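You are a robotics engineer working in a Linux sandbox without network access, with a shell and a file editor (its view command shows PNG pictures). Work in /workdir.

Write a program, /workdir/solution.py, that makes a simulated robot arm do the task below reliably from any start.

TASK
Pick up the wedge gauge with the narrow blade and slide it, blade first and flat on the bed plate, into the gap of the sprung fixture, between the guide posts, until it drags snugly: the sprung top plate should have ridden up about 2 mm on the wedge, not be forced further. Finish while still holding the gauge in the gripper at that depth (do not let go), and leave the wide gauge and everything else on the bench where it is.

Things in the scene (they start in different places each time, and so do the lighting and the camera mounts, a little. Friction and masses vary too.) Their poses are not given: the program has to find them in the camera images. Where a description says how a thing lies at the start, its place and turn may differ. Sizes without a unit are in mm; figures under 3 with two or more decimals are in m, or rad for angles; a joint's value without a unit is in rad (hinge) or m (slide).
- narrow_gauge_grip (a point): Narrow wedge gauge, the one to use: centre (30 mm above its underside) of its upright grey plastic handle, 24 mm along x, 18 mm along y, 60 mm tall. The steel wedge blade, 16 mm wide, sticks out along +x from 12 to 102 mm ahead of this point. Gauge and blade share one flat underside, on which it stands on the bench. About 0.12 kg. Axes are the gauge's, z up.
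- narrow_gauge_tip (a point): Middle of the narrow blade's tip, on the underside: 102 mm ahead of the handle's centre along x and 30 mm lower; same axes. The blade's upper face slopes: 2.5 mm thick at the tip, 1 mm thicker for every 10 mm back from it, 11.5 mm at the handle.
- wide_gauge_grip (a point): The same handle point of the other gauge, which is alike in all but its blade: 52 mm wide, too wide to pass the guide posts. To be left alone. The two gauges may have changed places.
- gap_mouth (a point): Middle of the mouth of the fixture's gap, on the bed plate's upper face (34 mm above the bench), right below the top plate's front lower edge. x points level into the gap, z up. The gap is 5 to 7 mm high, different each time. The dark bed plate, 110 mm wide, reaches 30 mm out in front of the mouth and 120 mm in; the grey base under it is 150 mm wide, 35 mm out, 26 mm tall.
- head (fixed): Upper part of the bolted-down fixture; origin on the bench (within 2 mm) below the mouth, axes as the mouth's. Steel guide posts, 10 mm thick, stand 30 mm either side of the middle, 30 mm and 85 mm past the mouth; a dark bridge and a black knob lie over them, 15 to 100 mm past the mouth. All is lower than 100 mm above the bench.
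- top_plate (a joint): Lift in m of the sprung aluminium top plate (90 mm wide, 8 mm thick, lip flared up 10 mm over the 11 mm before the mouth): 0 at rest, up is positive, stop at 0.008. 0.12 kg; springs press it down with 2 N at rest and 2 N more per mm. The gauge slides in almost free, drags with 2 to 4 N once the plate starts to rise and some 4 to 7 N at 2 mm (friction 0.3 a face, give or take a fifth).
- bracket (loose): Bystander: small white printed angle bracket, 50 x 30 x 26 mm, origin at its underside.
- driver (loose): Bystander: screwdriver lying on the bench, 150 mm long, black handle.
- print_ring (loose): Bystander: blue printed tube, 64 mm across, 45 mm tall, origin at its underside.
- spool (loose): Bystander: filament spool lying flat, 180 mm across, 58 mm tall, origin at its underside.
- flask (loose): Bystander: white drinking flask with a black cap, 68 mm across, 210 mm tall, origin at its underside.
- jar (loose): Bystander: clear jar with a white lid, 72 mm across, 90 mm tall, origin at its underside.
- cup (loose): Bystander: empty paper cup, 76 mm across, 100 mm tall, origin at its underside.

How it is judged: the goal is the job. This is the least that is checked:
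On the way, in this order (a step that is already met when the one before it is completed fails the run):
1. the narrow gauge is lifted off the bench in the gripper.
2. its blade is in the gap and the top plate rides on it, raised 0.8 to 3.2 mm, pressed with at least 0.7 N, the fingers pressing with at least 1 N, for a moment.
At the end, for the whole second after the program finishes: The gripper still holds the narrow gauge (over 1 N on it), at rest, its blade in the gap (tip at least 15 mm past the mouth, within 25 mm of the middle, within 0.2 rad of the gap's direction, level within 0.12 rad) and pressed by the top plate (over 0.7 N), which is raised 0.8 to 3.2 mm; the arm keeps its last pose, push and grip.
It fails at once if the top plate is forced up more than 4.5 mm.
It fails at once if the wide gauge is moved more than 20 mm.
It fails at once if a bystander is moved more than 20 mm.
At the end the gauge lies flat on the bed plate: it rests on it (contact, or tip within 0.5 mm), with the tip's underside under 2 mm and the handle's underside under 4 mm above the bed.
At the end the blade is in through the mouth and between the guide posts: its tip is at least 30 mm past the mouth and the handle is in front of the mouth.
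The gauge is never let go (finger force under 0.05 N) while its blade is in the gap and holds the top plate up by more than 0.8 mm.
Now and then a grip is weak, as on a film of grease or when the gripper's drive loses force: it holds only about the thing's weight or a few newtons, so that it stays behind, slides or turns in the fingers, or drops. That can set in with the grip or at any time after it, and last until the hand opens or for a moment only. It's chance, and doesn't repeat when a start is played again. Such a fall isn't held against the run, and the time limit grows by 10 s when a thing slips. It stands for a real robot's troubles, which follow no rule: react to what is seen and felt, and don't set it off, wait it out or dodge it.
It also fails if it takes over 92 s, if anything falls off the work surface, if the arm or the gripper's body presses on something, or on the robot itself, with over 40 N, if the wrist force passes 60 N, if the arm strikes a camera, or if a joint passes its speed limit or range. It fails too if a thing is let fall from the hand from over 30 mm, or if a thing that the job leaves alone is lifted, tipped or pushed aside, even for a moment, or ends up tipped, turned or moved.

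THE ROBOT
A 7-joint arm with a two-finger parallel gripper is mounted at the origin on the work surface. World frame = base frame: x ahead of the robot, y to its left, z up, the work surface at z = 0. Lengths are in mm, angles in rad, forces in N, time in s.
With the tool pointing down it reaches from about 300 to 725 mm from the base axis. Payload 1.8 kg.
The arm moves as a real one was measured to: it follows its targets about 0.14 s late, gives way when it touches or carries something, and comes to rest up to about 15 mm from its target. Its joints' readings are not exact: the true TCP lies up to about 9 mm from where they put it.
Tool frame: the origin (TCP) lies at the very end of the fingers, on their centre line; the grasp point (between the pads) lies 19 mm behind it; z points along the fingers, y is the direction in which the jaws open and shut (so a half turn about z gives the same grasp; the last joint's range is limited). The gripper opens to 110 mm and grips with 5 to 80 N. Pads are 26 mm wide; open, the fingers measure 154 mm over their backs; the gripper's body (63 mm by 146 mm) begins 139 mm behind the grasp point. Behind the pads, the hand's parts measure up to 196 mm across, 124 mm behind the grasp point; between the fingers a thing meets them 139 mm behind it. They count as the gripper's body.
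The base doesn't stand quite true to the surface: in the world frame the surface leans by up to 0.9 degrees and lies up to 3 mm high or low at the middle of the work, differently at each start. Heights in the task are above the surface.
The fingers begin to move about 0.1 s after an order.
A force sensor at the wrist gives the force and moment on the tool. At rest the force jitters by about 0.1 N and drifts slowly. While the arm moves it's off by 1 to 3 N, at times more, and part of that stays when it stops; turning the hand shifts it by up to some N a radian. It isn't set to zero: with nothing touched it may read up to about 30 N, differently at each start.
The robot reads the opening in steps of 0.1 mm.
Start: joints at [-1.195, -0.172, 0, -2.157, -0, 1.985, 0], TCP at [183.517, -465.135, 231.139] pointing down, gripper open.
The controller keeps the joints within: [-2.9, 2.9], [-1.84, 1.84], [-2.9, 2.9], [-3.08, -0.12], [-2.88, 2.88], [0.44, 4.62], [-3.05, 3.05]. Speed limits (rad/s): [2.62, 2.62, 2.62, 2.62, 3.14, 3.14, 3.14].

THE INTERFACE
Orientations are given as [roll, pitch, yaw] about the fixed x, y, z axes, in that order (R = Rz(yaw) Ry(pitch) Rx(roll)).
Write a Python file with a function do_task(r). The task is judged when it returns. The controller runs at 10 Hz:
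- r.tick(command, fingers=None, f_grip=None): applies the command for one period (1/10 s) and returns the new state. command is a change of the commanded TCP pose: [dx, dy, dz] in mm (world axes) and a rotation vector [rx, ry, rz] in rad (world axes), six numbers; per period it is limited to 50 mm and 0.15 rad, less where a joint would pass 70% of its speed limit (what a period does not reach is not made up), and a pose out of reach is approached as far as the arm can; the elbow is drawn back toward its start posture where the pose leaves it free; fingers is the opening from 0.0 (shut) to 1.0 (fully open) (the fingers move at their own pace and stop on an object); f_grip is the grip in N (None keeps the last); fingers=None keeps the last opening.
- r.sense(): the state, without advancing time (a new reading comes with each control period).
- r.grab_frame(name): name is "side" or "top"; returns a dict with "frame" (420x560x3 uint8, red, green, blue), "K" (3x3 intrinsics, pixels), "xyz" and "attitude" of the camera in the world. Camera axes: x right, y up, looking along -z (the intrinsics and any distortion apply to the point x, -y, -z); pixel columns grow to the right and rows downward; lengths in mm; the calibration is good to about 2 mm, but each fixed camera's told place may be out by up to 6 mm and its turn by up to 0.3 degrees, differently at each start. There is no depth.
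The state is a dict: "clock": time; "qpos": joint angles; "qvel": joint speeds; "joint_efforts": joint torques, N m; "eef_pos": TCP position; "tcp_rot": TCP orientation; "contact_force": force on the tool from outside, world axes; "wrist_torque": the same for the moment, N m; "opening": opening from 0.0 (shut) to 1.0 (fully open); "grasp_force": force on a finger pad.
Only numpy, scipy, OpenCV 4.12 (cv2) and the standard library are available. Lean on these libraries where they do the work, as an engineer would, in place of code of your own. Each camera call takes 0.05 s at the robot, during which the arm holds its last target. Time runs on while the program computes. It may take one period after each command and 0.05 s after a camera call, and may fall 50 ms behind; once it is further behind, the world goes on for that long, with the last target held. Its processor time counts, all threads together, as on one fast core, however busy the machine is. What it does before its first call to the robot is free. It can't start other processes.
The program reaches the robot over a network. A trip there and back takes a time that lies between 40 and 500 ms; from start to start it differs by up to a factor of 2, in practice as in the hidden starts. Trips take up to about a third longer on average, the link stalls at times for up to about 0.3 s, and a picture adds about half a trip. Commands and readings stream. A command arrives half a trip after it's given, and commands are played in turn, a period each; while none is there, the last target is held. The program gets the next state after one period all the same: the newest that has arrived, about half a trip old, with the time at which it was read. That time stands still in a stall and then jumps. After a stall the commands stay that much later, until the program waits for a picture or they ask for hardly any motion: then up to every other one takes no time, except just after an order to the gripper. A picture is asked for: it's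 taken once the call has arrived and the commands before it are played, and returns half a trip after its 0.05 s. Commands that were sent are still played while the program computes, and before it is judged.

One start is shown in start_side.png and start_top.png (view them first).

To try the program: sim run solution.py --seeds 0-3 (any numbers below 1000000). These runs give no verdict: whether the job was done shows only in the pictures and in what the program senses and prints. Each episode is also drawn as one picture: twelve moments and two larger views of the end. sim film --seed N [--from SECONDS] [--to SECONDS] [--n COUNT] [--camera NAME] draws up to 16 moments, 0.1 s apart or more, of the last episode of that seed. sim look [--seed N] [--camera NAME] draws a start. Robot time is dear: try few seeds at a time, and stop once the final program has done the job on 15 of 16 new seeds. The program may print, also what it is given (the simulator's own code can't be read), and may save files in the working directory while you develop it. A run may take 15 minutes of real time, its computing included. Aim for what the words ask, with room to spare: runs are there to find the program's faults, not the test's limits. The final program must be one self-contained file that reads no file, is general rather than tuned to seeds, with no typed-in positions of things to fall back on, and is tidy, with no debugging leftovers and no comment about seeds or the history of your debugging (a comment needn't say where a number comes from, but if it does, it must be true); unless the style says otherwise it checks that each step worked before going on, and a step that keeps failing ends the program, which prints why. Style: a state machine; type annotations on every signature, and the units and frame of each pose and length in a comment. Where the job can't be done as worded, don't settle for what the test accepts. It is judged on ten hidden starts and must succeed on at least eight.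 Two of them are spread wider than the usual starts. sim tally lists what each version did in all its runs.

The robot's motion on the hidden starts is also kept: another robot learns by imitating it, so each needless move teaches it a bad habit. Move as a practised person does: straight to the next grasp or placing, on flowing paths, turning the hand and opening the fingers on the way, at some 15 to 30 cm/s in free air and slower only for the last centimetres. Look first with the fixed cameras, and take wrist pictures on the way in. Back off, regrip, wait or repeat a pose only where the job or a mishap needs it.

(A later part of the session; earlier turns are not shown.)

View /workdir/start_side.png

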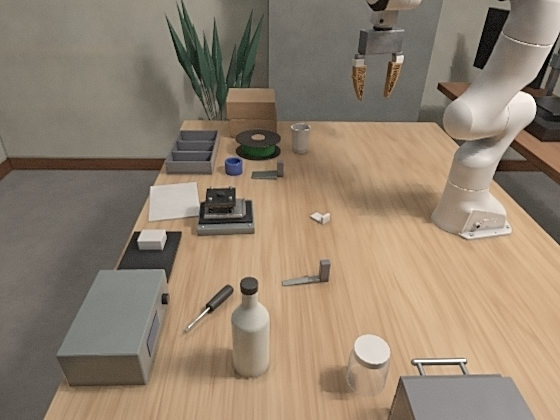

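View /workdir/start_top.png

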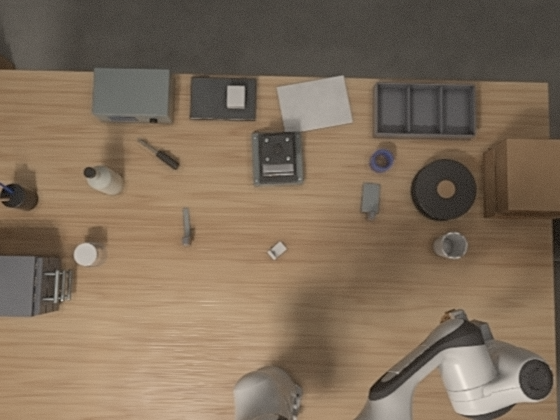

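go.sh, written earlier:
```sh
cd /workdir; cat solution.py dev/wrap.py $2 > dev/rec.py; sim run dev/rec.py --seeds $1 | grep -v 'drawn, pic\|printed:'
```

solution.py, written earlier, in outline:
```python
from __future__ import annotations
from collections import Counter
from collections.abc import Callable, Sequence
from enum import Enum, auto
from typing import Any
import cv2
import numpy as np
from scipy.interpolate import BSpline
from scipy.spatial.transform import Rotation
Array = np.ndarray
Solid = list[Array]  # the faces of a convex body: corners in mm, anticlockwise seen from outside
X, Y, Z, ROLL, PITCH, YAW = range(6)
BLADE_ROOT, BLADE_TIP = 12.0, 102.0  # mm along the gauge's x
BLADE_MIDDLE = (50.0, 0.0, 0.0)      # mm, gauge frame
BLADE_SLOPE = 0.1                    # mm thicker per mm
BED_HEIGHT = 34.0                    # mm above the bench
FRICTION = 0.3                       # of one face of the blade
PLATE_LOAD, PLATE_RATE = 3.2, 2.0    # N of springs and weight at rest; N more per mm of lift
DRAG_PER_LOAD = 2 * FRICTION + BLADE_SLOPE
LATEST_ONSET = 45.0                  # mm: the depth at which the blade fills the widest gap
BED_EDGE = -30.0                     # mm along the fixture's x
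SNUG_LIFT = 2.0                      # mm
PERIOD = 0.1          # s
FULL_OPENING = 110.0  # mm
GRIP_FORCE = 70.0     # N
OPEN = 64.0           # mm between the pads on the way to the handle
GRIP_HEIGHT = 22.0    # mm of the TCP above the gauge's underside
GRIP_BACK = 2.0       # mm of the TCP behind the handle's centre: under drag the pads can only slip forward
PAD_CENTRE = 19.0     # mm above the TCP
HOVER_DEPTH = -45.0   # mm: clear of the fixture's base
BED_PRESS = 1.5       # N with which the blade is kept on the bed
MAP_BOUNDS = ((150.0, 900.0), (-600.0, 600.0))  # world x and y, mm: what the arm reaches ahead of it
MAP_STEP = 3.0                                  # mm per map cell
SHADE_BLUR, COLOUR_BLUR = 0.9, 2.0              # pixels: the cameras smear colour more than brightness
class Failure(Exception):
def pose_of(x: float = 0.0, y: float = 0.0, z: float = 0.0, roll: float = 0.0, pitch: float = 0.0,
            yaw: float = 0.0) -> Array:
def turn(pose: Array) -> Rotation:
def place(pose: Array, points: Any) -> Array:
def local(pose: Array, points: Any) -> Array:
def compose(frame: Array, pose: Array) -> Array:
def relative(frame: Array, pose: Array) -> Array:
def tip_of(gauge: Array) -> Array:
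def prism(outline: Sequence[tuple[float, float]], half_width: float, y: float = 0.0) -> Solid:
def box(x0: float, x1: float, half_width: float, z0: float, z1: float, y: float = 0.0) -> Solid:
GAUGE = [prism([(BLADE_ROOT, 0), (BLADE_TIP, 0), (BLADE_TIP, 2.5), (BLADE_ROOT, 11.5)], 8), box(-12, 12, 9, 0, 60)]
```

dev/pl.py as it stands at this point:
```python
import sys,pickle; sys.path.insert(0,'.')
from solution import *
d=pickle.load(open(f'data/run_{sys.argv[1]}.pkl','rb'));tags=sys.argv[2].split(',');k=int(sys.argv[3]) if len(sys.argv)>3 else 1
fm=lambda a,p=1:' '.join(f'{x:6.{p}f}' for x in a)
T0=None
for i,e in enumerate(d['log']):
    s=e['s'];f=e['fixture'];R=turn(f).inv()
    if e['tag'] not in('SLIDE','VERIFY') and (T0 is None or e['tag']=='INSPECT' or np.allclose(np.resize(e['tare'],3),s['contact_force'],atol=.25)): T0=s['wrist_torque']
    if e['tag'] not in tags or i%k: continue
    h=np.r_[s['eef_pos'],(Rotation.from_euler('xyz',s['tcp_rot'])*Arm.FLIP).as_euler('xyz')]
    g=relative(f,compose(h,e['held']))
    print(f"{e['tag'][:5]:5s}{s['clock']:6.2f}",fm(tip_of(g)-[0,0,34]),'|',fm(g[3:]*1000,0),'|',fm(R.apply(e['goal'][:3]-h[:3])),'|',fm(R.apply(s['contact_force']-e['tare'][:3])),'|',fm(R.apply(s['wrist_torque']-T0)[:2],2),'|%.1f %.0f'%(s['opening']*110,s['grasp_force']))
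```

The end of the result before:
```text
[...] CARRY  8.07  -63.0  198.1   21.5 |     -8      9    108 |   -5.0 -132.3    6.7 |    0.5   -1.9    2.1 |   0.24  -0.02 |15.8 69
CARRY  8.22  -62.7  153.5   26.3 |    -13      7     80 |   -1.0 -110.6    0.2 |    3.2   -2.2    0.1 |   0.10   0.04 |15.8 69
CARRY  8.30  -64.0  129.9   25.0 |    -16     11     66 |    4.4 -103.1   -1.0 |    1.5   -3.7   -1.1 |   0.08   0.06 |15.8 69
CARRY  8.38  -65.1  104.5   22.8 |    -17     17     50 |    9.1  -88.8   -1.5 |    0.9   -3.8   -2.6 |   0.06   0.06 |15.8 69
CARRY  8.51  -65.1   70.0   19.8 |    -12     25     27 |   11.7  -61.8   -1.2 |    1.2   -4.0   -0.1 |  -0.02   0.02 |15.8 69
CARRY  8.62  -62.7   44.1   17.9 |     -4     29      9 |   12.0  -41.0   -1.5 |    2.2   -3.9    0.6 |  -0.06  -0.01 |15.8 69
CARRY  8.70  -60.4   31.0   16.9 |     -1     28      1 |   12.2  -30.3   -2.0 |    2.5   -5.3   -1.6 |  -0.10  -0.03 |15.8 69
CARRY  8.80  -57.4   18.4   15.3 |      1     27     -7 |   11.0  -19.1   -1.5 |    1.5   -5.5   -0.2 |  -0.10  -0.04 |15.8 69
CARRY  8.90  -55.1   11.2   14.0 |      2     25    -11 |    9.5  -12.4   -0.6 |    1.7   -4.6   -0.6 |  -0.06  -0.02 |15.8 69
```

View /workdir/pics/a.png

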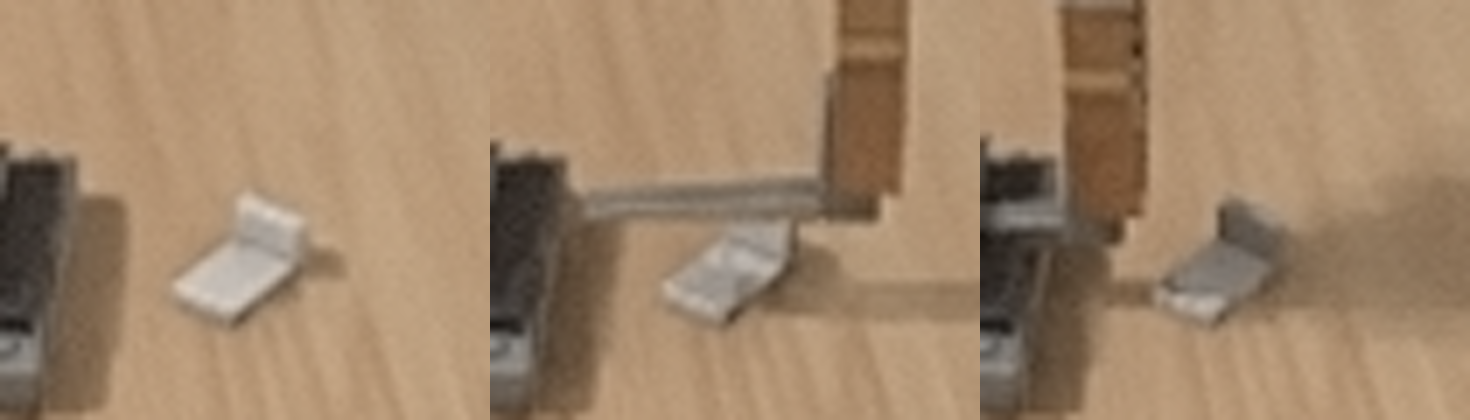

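```bash
cd /workdir; cat > dev/t10.py <<'E'
import sys,pickle,glob; sys.path.insert(0,'.')
from solution import *
np.set_printoptions(precision=3,suppress=True,linewidth=200)
for n in ('33665','665486','425677','749286','364887','604399','292207','566548'):
    d=pickle.load(open(f'data/run_{n}.pkl','rb'))
    for i,k in [x for x in d['notes'] if len(x[1]['pitches'])>10][:2]:
        v=View(d['pics'][i]);b=View(d['pics'][1]);b.shade,b.warmth=k['before'];out=[]
        mid=place(k['pose'],BLADE_MIDDLE)
        for sn in (8,20,1000):
            Sketch.SHADE_NOISE=sn
            for p0 in (-.04,.08):
                g=k['guess']+pose_of(pitch=p0); g[:3]+=mid-place(g,BLADE_MIDDLE)
                p,m=refine(v,GAUGE,g,[X,Z,PITCH],b,k['hidden'],rounds=20); out+=[p[PITCH]-k['guess'][PITCH]]
        print(n,k['guess'][3:],'%.3f'%(k['pose'][PITCH]-k['guess'][PITCH]),np.array(out))
E
OPENBLAS_NUM_THREADS=1 python dev/t10.py;  python dev/pl.py 364887 LAND,SLIDE,VERIFY 3; python dev/pl.py 292207 LAND,SLIDE,VERIFY 3
```

```text
33665 [0.    0.    0.043] 0.009 [0.009 0.008 0.009 0.008 0.006 0.006]
665486 [ 0.     0.    -0.291] 0.141 [0.142 0.134 0.134 0.136 0.13  0.13 ]
665486 [ 0.     0.    -0.291] 0.072 [0.071 0.072 0.071 0.071 0.077 0.075]
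425677 [ 0.     0.    -0.154] 0.185 [0.184 0.183 0.189 0.192 0.196 0.199]
425677 [ 0.     0.    -0.154] 0.017 [0.013 0.024 0.013 0.012 0.    0.012]
749286 [-0.     0.    -0.094] 0.054 [0.052 0.05  0.059 0.056 0.065 0.065]
364887 [ 0.     0.    -0.199] 0.069 [0.07  0.066 0.071 0.071 0.065 0.071]
604399 [0.    0.    0.198] 0.074 [0.071 0.074 0.081 0.08  0.09  0.087]
604399 [0.    0.    0.198] 0.074 [0.075 0.075 0.081 0.081 0.09  0.09 ]
292207 [0.    0.    0.206] 0.050 [0.043 0.053 0.054 0.058 0.054 0.053]
566548 [ 0.     0.    -0.249] 0.076 [0.07  0.078 0.078 0.08  0.077 0.08 ]
566548 [ 0.     0.    -0.249] 0.095 [0.091 0.093 0.096 0.094 0.103 0.106]
LAND   9.85  -46.4    0.4   17.4 |      7     14    -14 |   10.9   -7.4   -4.2 |    0.1    0.1   -0.1 |   0.00   0.00 |15.8 69
LAND  10.13  -43.5    0.4   17.4 |      7      8    -12 |   18.7   -7.6   -7.8 |    0.1    0.4   -0.2 |   0.01   0.00 |15.8 69
LAND  10.46  -37.3   -1.7   10.8 |      6      2     -7 |   21.8   -5.2   -2.8 |    0.3   -0.2    0.2 |  -0.01   0.02 |15.8 69
LAND  10.72  -29.5   -2.1    8.1 |      5      1     -6 |   20.6   -4.1   -2.2 |   -0.8    0.1    0.5 |  -0.00  -0.00 |15.8 69
LAND  11.04  -20.9   -1.5    5.8 |      3      3     -4 |   15.9   -4.2   -2.2 |   -0.0    0.6    0.1 |   0.01  -0.01 |15.8 69
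LAND  11.28  -16.7   -1.0    3.8 |      2      4     -3 |   13.3   -4.6   -2.4 |    0.0   -0.1    0.7 |   0.01  -0.02 |15.8 69
LAND  11.67  -13.2   -0.8    0.8 |      1      5     -2 |   11.4   -4.6   -1.5 |    0.1   -0.2    0.1 |   0.00   0.00 |15.8 69
LAND  11.93  -12.4   -0.7    0.1 |      1      5     -2 |   11.2   -4.5   -2.9 |    0.5   -0.0    0.3 |   0.01   0.01 |15.8 69
LAND  12.24  -10.2   -0.4   -0.2 |      1      2     -2 |    9.5   -4.6   -4.5 |   -0.2    0.1    1.7 |  -0.00   0.02 |15.8 69
SLIDE 12.55   -8.5   -1.3   -1.1 |      2     -1     -2 |   12.7   -4.5   -3.2 |   -0.8   -0.3    2.5 |  -0.03   0.05 |15.8 69
SLIDE 12.79   -7.5   -1.1   -1.2 |      3     -3     -1 |   19.0   -4.4   -2.0 |   -0.8   -0.2    3.5 |  -0.03   0.07 |15.8 69
SLIDE 13.12   -3.0   -0.7   -0.9 |      3     -5     -1 |   21.7   -4.6   -2.1 |   -0.8   -0.3    2.3 |  -0.01   0.08 |15.8 69
SLIDE 13.43    5.8    0.1   -0.7 |      4     -7     -0 |   20.2   -5.2   -1.9 |   -0.2   -0.8    2.1 |  -0.01   0.10 |15.8 69
SLIDE 13.75   14.6    0.9   -0.4 |      4     -9      0 |   16.6   -6.1   -1.6 |   -0.4   -0.5    2.2 |  -0.01   0.13 |15.8 69
SLIDE 14.06   21.9    1.1   -0.3 |      3     -7      1 |   13.5   -6.6   -1.7 |   -0.7   -0.4    2.6 |   0.00   0.15 |15.8 69
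SLIDE 14.37   25.6    1.0   -0.5 |      0     -1      1 |   13.8   -6.7   -1.5 |   -1.6    0.0    3.1 |   0.05   0.47 |15.8 69
SLIDE 14.65   26.7    0.8   -0.9 |     -2      5      3 |   16.8   -6.6   -1.2 |   -3.3   -0.2    3.7 |   0.09   0.74 |15.8 69
SLIDE 14.93   29.1    0.3   -0.9 |     -3      9      3 |   18.5   -6.2   -0.8 |   -3.6    0.2    4.3 |   0.11   0.81 |15.8 69
SLIDE 15.22   32.1   -0.2   -0.9 |     -4     11      2 |   19.6   -5.6   -0.0 |   -3.4   -0.0    3.7 |   0.11   0.92 |15.8 69
SLIDE 15.57   35.5   -0.8   -0.8 |     -5     13      2 |   20.4   -5.0    0.5 |   -4.6   -0.2    3.8 |   0.12   1.06 |15.8 69
SLIDE 15.82   37.9   -1.1   -0.8 |     -5     14      2 |   22.2   -4.4    0.8 |   -4.6    0.1    2.9 |   0.12   1.15 |15.8 69
SLIDE 16.17   41.4   -1.5   -0.8 |     -6     14      1 |   22.2   -3.8    1.3 |   -5.7    0.0    3.7 |   0.11   1.27 |15.8 69
SLIDE 16.45   44.2   -1.7   -0.8 |     -6     14      1 |   21.1   -3.2    1.9 |   -5.0   -0.4    3.0 |   0.09   1.36 |15.8 69
LAND   8.38  -49.8    1.9   13.0 |      5      8     14 |   14.3   -1.5   -0.7 |   -0.2   -0.0   -0.1 |   0.00   0.00 |15.9 70
LAND   8.68  -46.7    2.0   12.9 |      5      4     10 |   21.8   -2.1   -2.5 |    0.0    0.3    0.0 |  -0.01   0.03 |15.9 70
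LAND   8.97  -36.2    3.6   10.4 |      9      1      4 |   21.9   -4.6   -1.5 |   -0.2    0.3   -0.7 |  -0.02   0.02 |15.9 70
LAND   9.25  -25.1    3.6    8.6 |     11     -2      1 |   17.8   -5.9   -1.5 |   -0.4   -0.3    0.1 |  -0.03   0.02 |15.9 70
LAND   9.60  -14.0    2.3    5.7 |      9     -3     -0 |    8.9   -5.7   -0.6 |   -0.3    0.4    0.0 |   0.00   0.00 |15.9 70
LAND   9.89  -10.9    1.3    3.0 |      7     -1     -0 |    6.0   -5.1   -0.2 |    0.3   -0.1    0.2 |   0.00   0.01 |15.9 70
LAND  10.18  -10.8    0.9    0.9 |      6      2     -0 |    6.1   -5.0   -0.5 |    0.2    0.4    0.1 |   0.01  -0.00 |15.9 70
LAND  10.48  -11.4    0.8   -1.4 |      5      6     -0 |    7.0   -5.1   -0.7 |    0.1    0.2    0.0 |   0.00   0.00 |15.9 70
LAND  10.76  -11.2    0.5   -2.7 |      3      7     -0 |    7.3   -5.1   -1.7 |   -0.1   -0.2    0.9 |   0.01  -0.02 |15.9 70
SLIDE 11.06   -9.3    3.2   -1.0 |      1      5      0 |    9.0   -5.2   -1.9 |   -0.5    0.4    1.6 |   0.04   0.01 |15.9 70
SLIDE 11.39   -7.7    2.5   -0.9 |     -1      2      1 |   14.6   -5.5   -1.0 |   -0.1   -0.4    1.4 |   0.03   0.05 |15.9 70
SLIDE 11.68   -1.3    1.4   -0.8 |     -2     -2      1 |   15.5   -4.8   -0.9 |   -1.5    0.1    0.9 |   0.03   0.06 |15.9 70
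SLIDE 12.00    8.4    0.2   -0.6 |     -4     -7      1 |   13.1   -3.8   -0.6 |   -0.1   -0.1    2.5 |   0.04   0.07 |15.9 70
SLIDE 12.30   15.9   -0.4   -0.5 |     -4     -7      1 |   10.9   -3.2   -0.4 |   -0.3    0.0    2.1 |   0.03   0.09 |15.9 70
SLIDE 12.60   21.8   -0.5   -0.6 |     -4     -4      1 |    9.1   -2.8   -0.6 |   -0.2    0.1    1.6 |   0.04   0.11 |15.9 70
SLIDE 12.88   25.6   -0.7   -0.8 |     -3     -1      2 |    9.4   -2.5   -0.6 |   -0.4   -0.1    2.0 |   0.03   0.11 |15.9 70
SLIDE 13.17   29.4   -0.8   -0.9 |     -3      2      2 |    9.7   -2.1   -0.5 |   -1.0   -0.5    2.2 |   0.04   0.12 |15.9 70
SLIDE 13.49   33.9   -0.9   -1.0 |     -4      3      2 |    9.4   -1.7   -0.3 |   -0.7    0.1    1.7 |   0.03   0.06 |15.9 70
SLIDE 13.79   38.2   -1.0   -1.1 |     -4      4      2 |    9.3   -1.3   -0.3 |   -0.5   -0.1    1.8 |   0.03   0.03 |15.9 70
SLIDE 14.08   42.3   -1.1   -1.1 |     -5      4      2 |    9.4   -0.8   -0.2 |   -0.6    0.5    2.2 |   0.02   0.02 |15.9 70
SLIDE 14.32   44.8   -1.2   -1.3 |     -5      6      2 |   11.0   -0.5   -0.0 |   -1.6    0.4    2.7 |   0.05   0.32 |15.9 70
SLIDE 14.67   44.8   -1.1   -1.4 |     -3     14      2 |   15.0   -0.1   -0.2 |   -3.1   -0.1    3.0 |   0.07   0.74 |15.9 70
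SLIDE 14.92   45.8   -1.2   -1.4 |     -3     18      2 |   18.1    0.2    0.1 |   -3.5    0.3    3.2 |   0.05   0.85 |15.9 70
SLIDE 15.28   49.3   -1.3   -1.4 |     -3     19      1 |   18.8    0.7    0.5 |   -3.7    0.0    2.8 |   0.06   1.00 |15.9 70
SLIDE 15.59   52.3   -1.4   -1.4 |     -4     18      2 |   20.0    1.2    1.1 |   -4.6    0.3    3.0 |   0.05   1.09 |15.9 70
SLIDE 15.88   55.2   -1.5   -1.5 |     -5     17      2 |   21.3    1.6    1.7 |   -4.4   -0.3    2.5 |   0.05   1.16 |15.9 70
SLIDE 16.18   58.5   -1.5   -1.5 |     -5     16      2 |   22.3    2.1    2.1 |   -5.3    0.3    2.1 |   0.07   1.25 |15.9 70
SLIDE 16.48   61.7   -1.6   -1.5 |     -5     15      2 |   22.6    2.6    2.5 |   -5.4    0.3    2.2 |   0.06   1.32 |15.9 70
```

```bash
cd /workdir; cat > dev/t11.py <<'E'
import sys,pickle,glob; sys.path.insert(0,'.')
from solution import *
np.set_printoptions(precision=2,suppress=True,linewidth=200)
rows=[]
for n in ('33665','364887','604399','292207','566548','665486'):
    d=pickle.load(open(f'data/run_{n}.pkl','rb'))
    i,k=[x for x in d['notes'] if len(x[1]['pitches'])>10][-1]
    v=View(d['pics'][i]);g=k['guess'].copy();g[:3]+=place(k['pose'],[10,0,0])-place(g,[10,0,0])
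    x,z=np.meshgrid(np.arange(-35,115,.25),np.arange(75,-25,-.25))
    P=place(g,np.c_[x.ravel(),0*x.ravel(),z.ravel()]).reshape(*x.shape,3)
    im=cv2.remap(v.rgb,v.project(P).astype('float32'),None,cv2.INTER_CUBIC)[...,::-1].clip(0,255).astype('uint8').copy()
    cv2.line(im,(0,335),(600,335),(0,255,0));cv2.line(im,(50,0),(50,400),(0,255,0));rows.append(im)
    print(n,d['pics'][i]['attitude']-d['pics'][1]['attitude'])
cv2.imwrite('pics/a.png',np.vstack([np.hstack(rows[:3]),np.hstack(rows[3:])]))
E
python dev/t11.py; python dev/pl.py 604399 GRIP,CARRY | head -36
```

View /workdir/pics/a.png

```text
33665 [0. 0. 0.]
364887 [0. 0. 0.]
604399 [0. 0. 0.]
292207 [0. 0. 0.]
566548 [0. 0. 0.]
665486 [0. 0. 0.]
GRIP   4.61 -163.3 -455.3   -3.7 |     21      5   -548 |   -0.8   -4.6   -8.8 |    0.4    0.1    4.1 |  -0.03   0.11 |64.0 0
GRIP   4.76 -163.0 -456.1   -8.9 |     20      4   -548 |   -1.0   -3.9   -3.5 |    0.7    0.2    3.2 |  -0.03   0.10 |64.0 0
GRIP   4.84 -162.6 -456.3   -9.7 |     19      4   -547 |   -1.4   -3.6   -2.7 |    1.1    0.6    4.1 |  -0.02   0.10 |64.0 0
GRIP   4.96 -162.2 -456.5  -10.2 |     17      3   -546 |   -1.7   -3.3   -2.2 |    0.6    0.6    4.1 |  -0.01   0.10 |64.0 0
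GRIP   5.03 -162.3 -456.6  -10.4 |     16      3   -546 |   -1.7   -3.1   -2.0 |    0.5    0.3    4.1 |   0.00   0.09 |64.0 0
GRIP   5.12 -162.4 -456.8  -10.5 |     15      3   -546 |   -1.5   -2.9   -1.9 |    0.6    0.4    3.9 |  -0.01   0.10 |59.2 0
GRIP   5.26 -162.8 -457.2  -10.7 |     13      4   -546 |   -1.2   -2.5   -1.7 |    0.8    1.0    5.0 |   0.24   0.04 |15.6 70
CARRY  5.33 -160.7 -458.3  -34.0 |     12     -0   -546 |   -1.2   -2.4   -1.7 |    0.0    1.0    7.6 |   0.35   0.27 |15.6 70
CARRY  5.46 -160.6 -458.2  -34.1 |     11      0   -545 |   -1.1   -2.2    1.9 |   -0.0    1.6   10.0 |   0.50   0.35 |15.6 70
CARRY  5.50 -160.6 -458.2  -34.1 |     10      0   -545 |   -0.8   -1.6   10.7 |    0.0    1.3    9.7 |   0.48   0.34 |15.6 70
CARRY  5.58 -160.6 -458.2  -34.1 |     10      1   -544 |   -0.5   -0.2   24.6 |    0.1    1.5    9.7 |   0.51   0.29 |15.6 70
CARRY  5.74 -160.6 -458.1  -34.2 |      8      1   -543 |   -0.4    5.5   42.7 |    0.1    1.6    9.0 |   0.47   0.18 |15.6 70
CARRY  5.84 -160.6 -458.1  -34.1 |      7      1   -543 |   -1.4   23.9   56.0 |    1.0    0.8    5.9 |   0.21  -0.03 |15.6 70
CARRY  5.95 -160.6 -458.5  -33.7 |      6      1   -543 |   -2.6   48.7   61.1 |    1.0    0.1    2.4 |   0.02   0.08 |15.6 70
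CARRY  6.04 -161.3 -458.8  -31.2 |      6      3   -543 |   -2.3   74.0   60.9 |   -0.3   -0.4    1.1 |  -0.02   0.10 |15.6 70
CARRY  6.15 -162.2 -457.4  -21.3 |      5      9   -542 |   -0.6   98.1   51.8 |    1.0   -1.4    1.4 |  -0.13   0.11 |15.6 70
CARRY  6.25 -160.3 -451.1   -5.8 |      4     11   -527 |    0.4  118.6   36.7 |   -0.7   -1.3    3.2 |  -0.22   0.15 |15.6 70
CARRY  6.36 -154.4 -434.2   11.4 |      3      7   -493 |   -0.3  130.3   20.1 |    2.4   -0.8    3.5 |  -0.27   0.09 |15.6 70
CARRY  6.43 -150.0 -415.3   19.4 |      3      5   -463 |    1.3  139.6   12.2 |    0.3   -1.8    4.5 |  -0.18   0.07 |15.6 70
CARRY  6.53 -146.0 -383.4   24.1 |      4      8   -421 |    4.9  137.2    6.9 |    0.2   -1.6    2.8 |  -0.06   0.07 |15.6 70
CARRY  6.64 -144.2 -345.6   24.2 |      6     18   -375 |   11.5  129.3    5.4 |    0.8    1.7    3.9 |   0.04   0.10 |15.6 70
CARRY  6.69 -143.2 -328.8   23.8 |      7     21   -355 |   18.9  139.7    5.0 |    1.8    0.8    1.2 |   0.04   0.10 |15.6 70
CARRY  6.83 -138.7 -283.9   22.5 |      8     25   -298 |   24.7  125.5    5.2 |   -0.5   -1.0    2.7 |   0.00   0.11 |15.6 70
CARRY  6.95 -133.1 -248.5   22.0 |      9     25   -250 |   29.6  119.9    4.8 |    0.3    0.6    5.0 |  -0.01   0.11 |15.6 70
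CARRY  7.05 -127.0 -218.6   21.9 |     10     24   -208 |   34.2  118.9    3.8 |    2.2    1.2    2.4 |  -0.01   0.11 |15.6 70
CARRY  7.15 -120.0 -189.6   21.9 |     10     23   -172 |   38.2  117.4    2.4 |    0.7    0.3    4.5 |  -0.02   0.11 |15.6 70
CARRY  7.25 -112.2 -161.2   21.8 |      9     22   -140 |   40.1  111.4    0.9 |   -0.2   -0.6    1.4 |  -0.02   0.11 |15.6 70
CARRY  7.33 -105.1 -137.6   21.6 |      7     21   -116 |   41.0  104.6   -0.5 |    2.2   -0.9    0.8 |  -0.00   0.11 |15.6 70
CARRY  7.45  -94.7 -105.2   21.3 |      4     20    -83 |   36.7   85.0   -1.7 |    0.3    0.8    2.4 |   0.01   0.04 |15.6 70
CARRY  7.54  -87.1  -80.9   21.6 |      0     17    -59 |   33.2   68.2   -3.0 |    2.7    0.3    4.6 |   0.05   0.06 |15.6 70
CARRY  7.65  -79.8  -54.3   22.1 |     -5     12    -35 |   29.2   47.6   -4.3 |    1.1    2.3    2.5 |   0.13   0.07 |15.6 70
CARRY  7.72  -75.8  -38.6   22.5 |     -7      8    -21 |   27.9   35.3   -5.7 |    0.6    1.9    2.4 |   0.17   0.11 |15.6 70
CARRY  7.83  -70.9  -22.2   22.6 |     -7      5     -8 |   25.0   21.1   -6.5 |    1.1    2.3    4.2 |   0.18   0.14 |15.6 70
CARRY  7.92  -66.6  -11.9   22.2 |     -4      3     -1 |   21.6   11.7   -6.4 |    0.9    0.1    2.5 |   0.14   0.14 |15.6 70
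GRIP  20.02 -167.4 -459.2  -28.5 |     12      7   -571 |   -0.2   -2.6   -6.3 |    1.1    0.1    3.5 |  -0.01   0.10 |64.0 0
GRIP  20.13 -167.0 -459.8  -30.1 |     11      6   -571 |   -0.6   -1.9   -4.5 |    0.6    0.2    4.0 |  -0.01   0.09 |64.0 0
Traceback (most recent call last):
  File "/workdir/dev/pl.py", line 12, in <module>
    print(f"{e['tag'][:5]:5s}{s['clock']:6.2f}",fm(tip_of(g)-[0,0,34]),'|',fm(g[3:]*1000,0),'|',fm(R.apply(e['goal'][:3]-h[:3])),'|',fm(R.apply(s['contact_force']-e['tare'][:3])),'|',fm(R.apply(s['wrist_torque']-T0)[:2],2),'|%.1f %.0f'%(s['opening']*110,s['grasp_force']))
    ~~~~~^^^^^^^^^^^^^^^^^^^^^^^^^^^^^^^^^^^^^^^^^^^^^^^^^^^^^^^^^^^^^^^^^^^^^^^^^^^^^^^^^^^^^^^^^^^^^^^^^^^^^^^^^^^^^^^^^^^^^^^^^^^^^^^^^^^^^^^^^^^^^^^^^^^^^^^^^^^^^^^^^^^^^^^^^^^^^^^^^^^^^^^^^^^^^^^^^^^^^^^^^^^^^^^^^^^^^^^^^^^^^^^^^^^^^^^^^^^^^^^^^^^^^^^^^^^^^^^^^^^^^^^
BrokenPipeError: [Errno 32] Broken pipe
```

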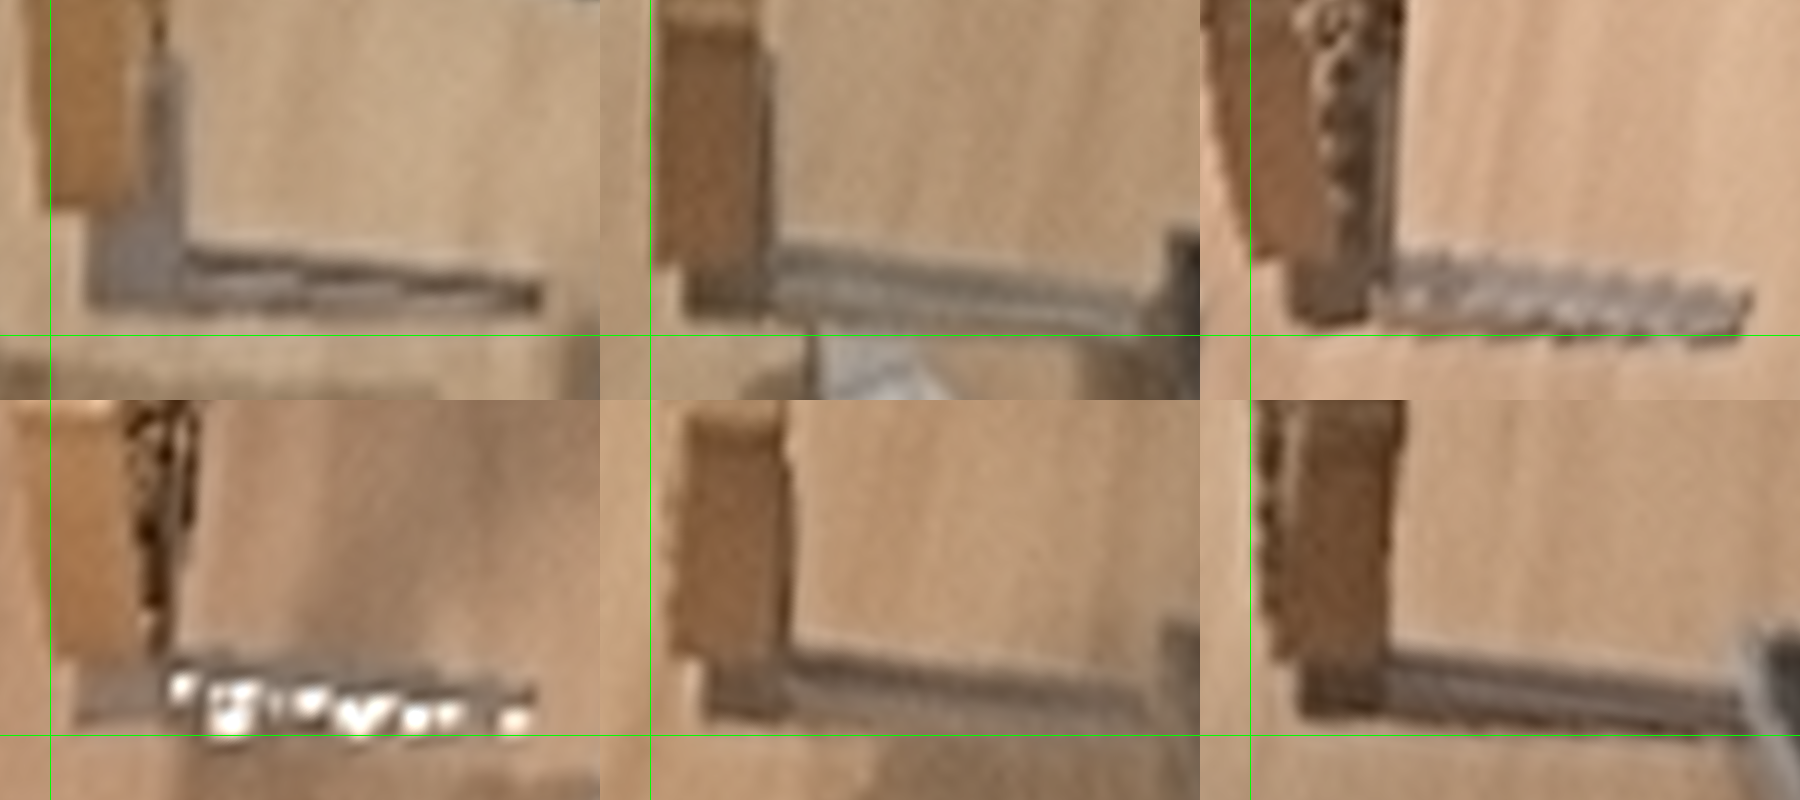

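```bash
cd /workdir; cat > dev/x1.py <<'E'

def do_task(r):
    np.set_printoptions(suppress=True)
    q=_Rec(r); j=q.job=Job(q); out=[]
    def look(n):
        for _ in range(6): j.arm.send(j.arm.goal)
        v=j.arm.picture('side'); hand=compose(j.fixture_seen,relative(j.fixture,j.arm.pose)); g=compose(hand,j.held)
        hid=v.silhouette([place(hand,FINGERS),place(j.fixture_seen,HEAD)])
        p,c=_sg(v,j.empty,g,hid,np.arange(-.1,.11,.1)); print(n,(p-g).round(3),round(c,2),j.arm.state['wrist_torque'].round(3),j.arm.force.round(1))
        q.notes.append((len(q.pics)-1,dict(guess=g,pose=p)))
    j.survey();j.reach();j.grip();look('gripped')
    j.arm.move([j.arm.goal+pose_of(z=20)]);look('lifted')
    j.carry();look('hover');look('hover2')
    q.tag='LAND';j.fixture=compose(j.fixture,pose_of(4));j.land();look('landed')
    _pk.dump(dict(log=q.log,pics=q.pics,notes=q.notes),open('/workdir/data/run_x1.pkl','wb'))
E
sed -i 's/^    q.tag=.LAND.;/    j.sightline=np.array([0,-1,-.6]);q.tag="LAND";/' dev/x1.py; bash dev/go.sh 8 dev/x1.py; python dev/pl.py x1 LAND | tail -32
cat > dev/t11.py <<'E'
import sys,pickle,glob; sys.path.insert(0,'.')
from solution import *
rows=[]
d=pickle.load(open(f'data/run_{sys.argv[1]}.pkl','rb'))
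for i,k in d['notes']:
    v=View(d['pics'][i]);g=k['guess'].copy();g[:3]+=place(k['pose'],[10,0,0])-place(g,[10,0,0])
    x,z=np.meshgrid(np.arange(-35,115,.25),np.arange(75,-25,-.25))
    P=place(g,np.c_[x.ravel(),0*x.ravel(),z.ravel()]).reshape(*x.shape,3)
    im=cv2.remap(v.rgb,v.project(P).astype('float32'),None,cv2.INTER_CUBIC)[...,::-1].clip(0,255).astype('uint8').copy()
    cv2.line(im,(0,335),(600,335),(0,255,0));cv2.line(im,(50,0),(50,400),(0,255,0));rows.append(im)
while len(rows)%3: rows.append(rows[0]*0)
cv2.imwrite('pics/a.png',np.vstack([np.hstack(rows[i:i+3]) for i in range(0,len(rows),3)]))
E
python dev/t11.py x1
```

View /workdir/pics/a.png

```text
seed 8: ran (19.06 s, 1.07 s of it while the program computed)
  peaks (forces smoothed over 0.04 s; joint_speed as a share of its limit): {'wrist_N': 6.26, 'joint_speed': 0.23}
    gripped [10.621 -5.892 -0.76   0.    -0.091  0.   ] 0.19 [0.695 0.178 0.026] [0.1 2.  9.7]
    lifted [14.211 -6.759 -5.615 -0.    -0.13   0.001] 0.2 [ 0.099  0.069 -0.013] [0.6 0.2 2.7]
    hover [-0.444 -2.231  9.822 -0.     0.062 -0.   ] 0.37 [ 0.03   0.105 -0.013] [1.1 0.2 3. ]
    hover2 [-0.025 -1.454 10.332  0.     0.059  0.   ] 0.36 [ 0.029  0.112 -0.014] [1.2 0.4 2.7]
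    land [-12.3   0.4  -1.4] [-0.5  0.1  1.7] -0.4
    landed [ 2.395 -2.392  8.816  0.     0.074  0.   ] 0.33 [ 0.114  0.252 -0.002] [0.  0.4 5.7]
1 run
LAND  13.82  -56.3    2.6   13.9 |     13      5      8 |   10.7   -1.8   -0.5 |   -0.1   -0.1    0.2 |   0.00   0.00 |15.6 70
LAND  13.91  -56.3    2.6   13.9 |     13      5      8 |   14.2   -2.0   -2.0 |    0.1    0.0    0.3 |   0.00  -0.01 |15.6 70
LAND  14.03  -56.3    2.6   13.9 |     13      5      8 |   17.7   -2.1   -3.1 |   -0.4    0.0   -0.0 |   0.01  -0.00 |15.6 70
LAND  14.14  -55.6    2.1   13.8 |     11      5      8 |   20.4   -1.9   -3.8 |   -0.8   -0.2   -0.1 |   0.00   0.03 |15.6 70
LAND  14.26  -53.0    1.6   13.1 |      8      3      7 |   21.4   -1.7   -3.5 |   -0.0   -0.0    0.2 |   0.00   0.00 |15.6 70
LAND  14.33  -50.7    1.4   12.3 |      7      3      6 |   22.6   -1.7   -3.1 |    0.2    0.4    0.6 |   0.00  -0.00 |15.6 70
LAND  14.43  -47.2    1.3   10.9 |      6      3      5 |   22.7   -1.6   -1.9 |    0.2   -0.2   -0.4 |   0.01  -0.02 |15.6 70
LAND  14.52  -44.2    1.2    9.8 |      6      4      5 |   23.1   -1.6   -1.3 |    0.3    0.2   -0.1 |   0.02  -0.02 |15.6 70
LAND  14.62  -40.6    1.1    8.8 |      5      4      4 |   23.0   -1.6   -0.6 |    0.2    0.1   -0.5 |   0.01  -0.02 |15.6 70
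LAND  14.75  -35.4    1.1    8.0 |      5      3      3 |   21.1   -1.7   -0.4 |   -0.0    0.3   -0.6 |   0.01  -0.02 |15.6 70
LAND  14.86  -31.1    1.1    7.8 |      5      2      3 |   19.3   -1.8   -0.7 |   -0.8   -0.0   -0.5 |  -0.00  -0.02 |15.6 70
LAND  14.95  -27.5    1.1    7.6 |      5      1      3 |   17.1   -1.9   -1.1 |   -0.4    0.3    0.4 |   0.01  -0.02 |15.6 70
LAND  15.05  -23.7    1.1    7.2 |      5     -0      3 |   14.2   -2.0   -1.4 |   -0.3    0.2    0.1 |   0.01  -0.02 |15.6 70
LAND  15.14  -20.7    1.1    6.6 |      5     -1      2 |   11.8   -2.1   -1.5 |    0.2    0.3   -0.4 |   0.01  -0.03 |15.6 70
LAND  15.26  -17.8    1.0    5.5 |      5     -0      2 |    9.4   -2.2   -1.1 |    0.2    0.2    0.0 |   0.00   0.00 |15.6 70
LAND  15.33  -16.7    1.0    4.6 |      5      0      2 |    8.6   -2.2   -1.0 |   -0.3    0.5   -0.3 |  -0.00   0.00 |15.6 70
LAND  15.40  -16.0    1.0    3.9 |      5      1      2 |    8.3   -2.3   -1.0 |   -0.2    0.6   -0.3 |  -0.01   0.00 |15.6 70
LAND  15.54  -15.2    0.9    2.6 |      4      3      1 |    8.1   -2.3   -0.6 |   -0.0    0.3    0.2 |  -0.00   0.01 |15.6 70
LAND  15.62  -14.9    0.8    2.0 |      4      4      1 |    8.5   -2.3   -0.7 |    0.1    0.3    0.3 |  -0.00   0.01 |15.6 70
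LAND  15.76  -14.6    0.7    1.1 |      4      5      1 |    8.7   -2.3   -0.7 |    0.0   -0.2   -0.2 |   0.00   0.00 |15.6 70
LAND  15.83  -14.4    0.7    0.6 |      4      5      1 |    8.9   -2.3   -1.0 |   -0.2   -0.2    0.1 |   0.00   0.00 |15.6 70
LAND  15.93  -14.1    0.6   -0.1 |      3      6      1 |    8.9   -2.3   -1.1 |   -0.1    0.1    0.1 |   0.00   0.00 |15.6 70
LAND  16.03  -13.7    0.6   -0.8 |      3      7      1 |    8.9   -2.3   -1.2 |   -0.1   -0.1    0.1 |   0.00   0.00 |15.6 70
LAND  16.16  -13.2    0.5   -1.5 |      3      8      1 |    8.7   -2.3   -1.2 |   -0.7    0.1    1.4 |   0.01   0.06 |15.6 70
LAND  16.25  -12.6    0.4   -1.3 |      2      7      1 |    8.3   -2.3   -2.0 |   -0.3   -0.1    0.6 |  -0.00  -0.00 |15.6 70
LAND  16.33  -12.3    0.4   -1.4 |      2      7      1 |    8.2   -2.3   -2.6 |   -0.5    0.1    1.7 |   0.02   0.05 |15.6 70
LAND  16.44  -11.7    1.1   -1.0 |      2      6      1 |    7.9   -2.2   -3.2 |   -0.8    0.1    1.7 |   0.01   0.05 |15.6 70
LAND  16.55  -11.3    1.0   -1.0 |      2      5      0 |    7.4   -2.2   -3.0 |   -1.0    0.2    1.7 |   0.02   0.06 |15.6 70
LAND  16.64  -10.9    0.9   -1.1 |      1      4      0 |    7.1   -2.1   -2.9 |   -1.1    0.4    2.0 |   0.03   0.08 |15.6 70
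LAND  16.76  -10.4    0.9   -1.1 |      1      3      0 |    6.6   -2.1   -2.7 |   -0.9    0.2    2.8 |   0.04   0.11 |15.6 70
LAND  16.86  -10.2    0.9   -1.1 |      1      3      0 |    6.5   -2.1   -2.7 |   -1.1    0.2    2.6 |   0.05   0.11 |15.6 70
LAND  16.91  -10.2    0.9   -1.1 |      1      2      0 |    6.5   -2.1   -2.7 |   -1.3    0.2    2.8 |   0.05   0.11 |15.6 70
```

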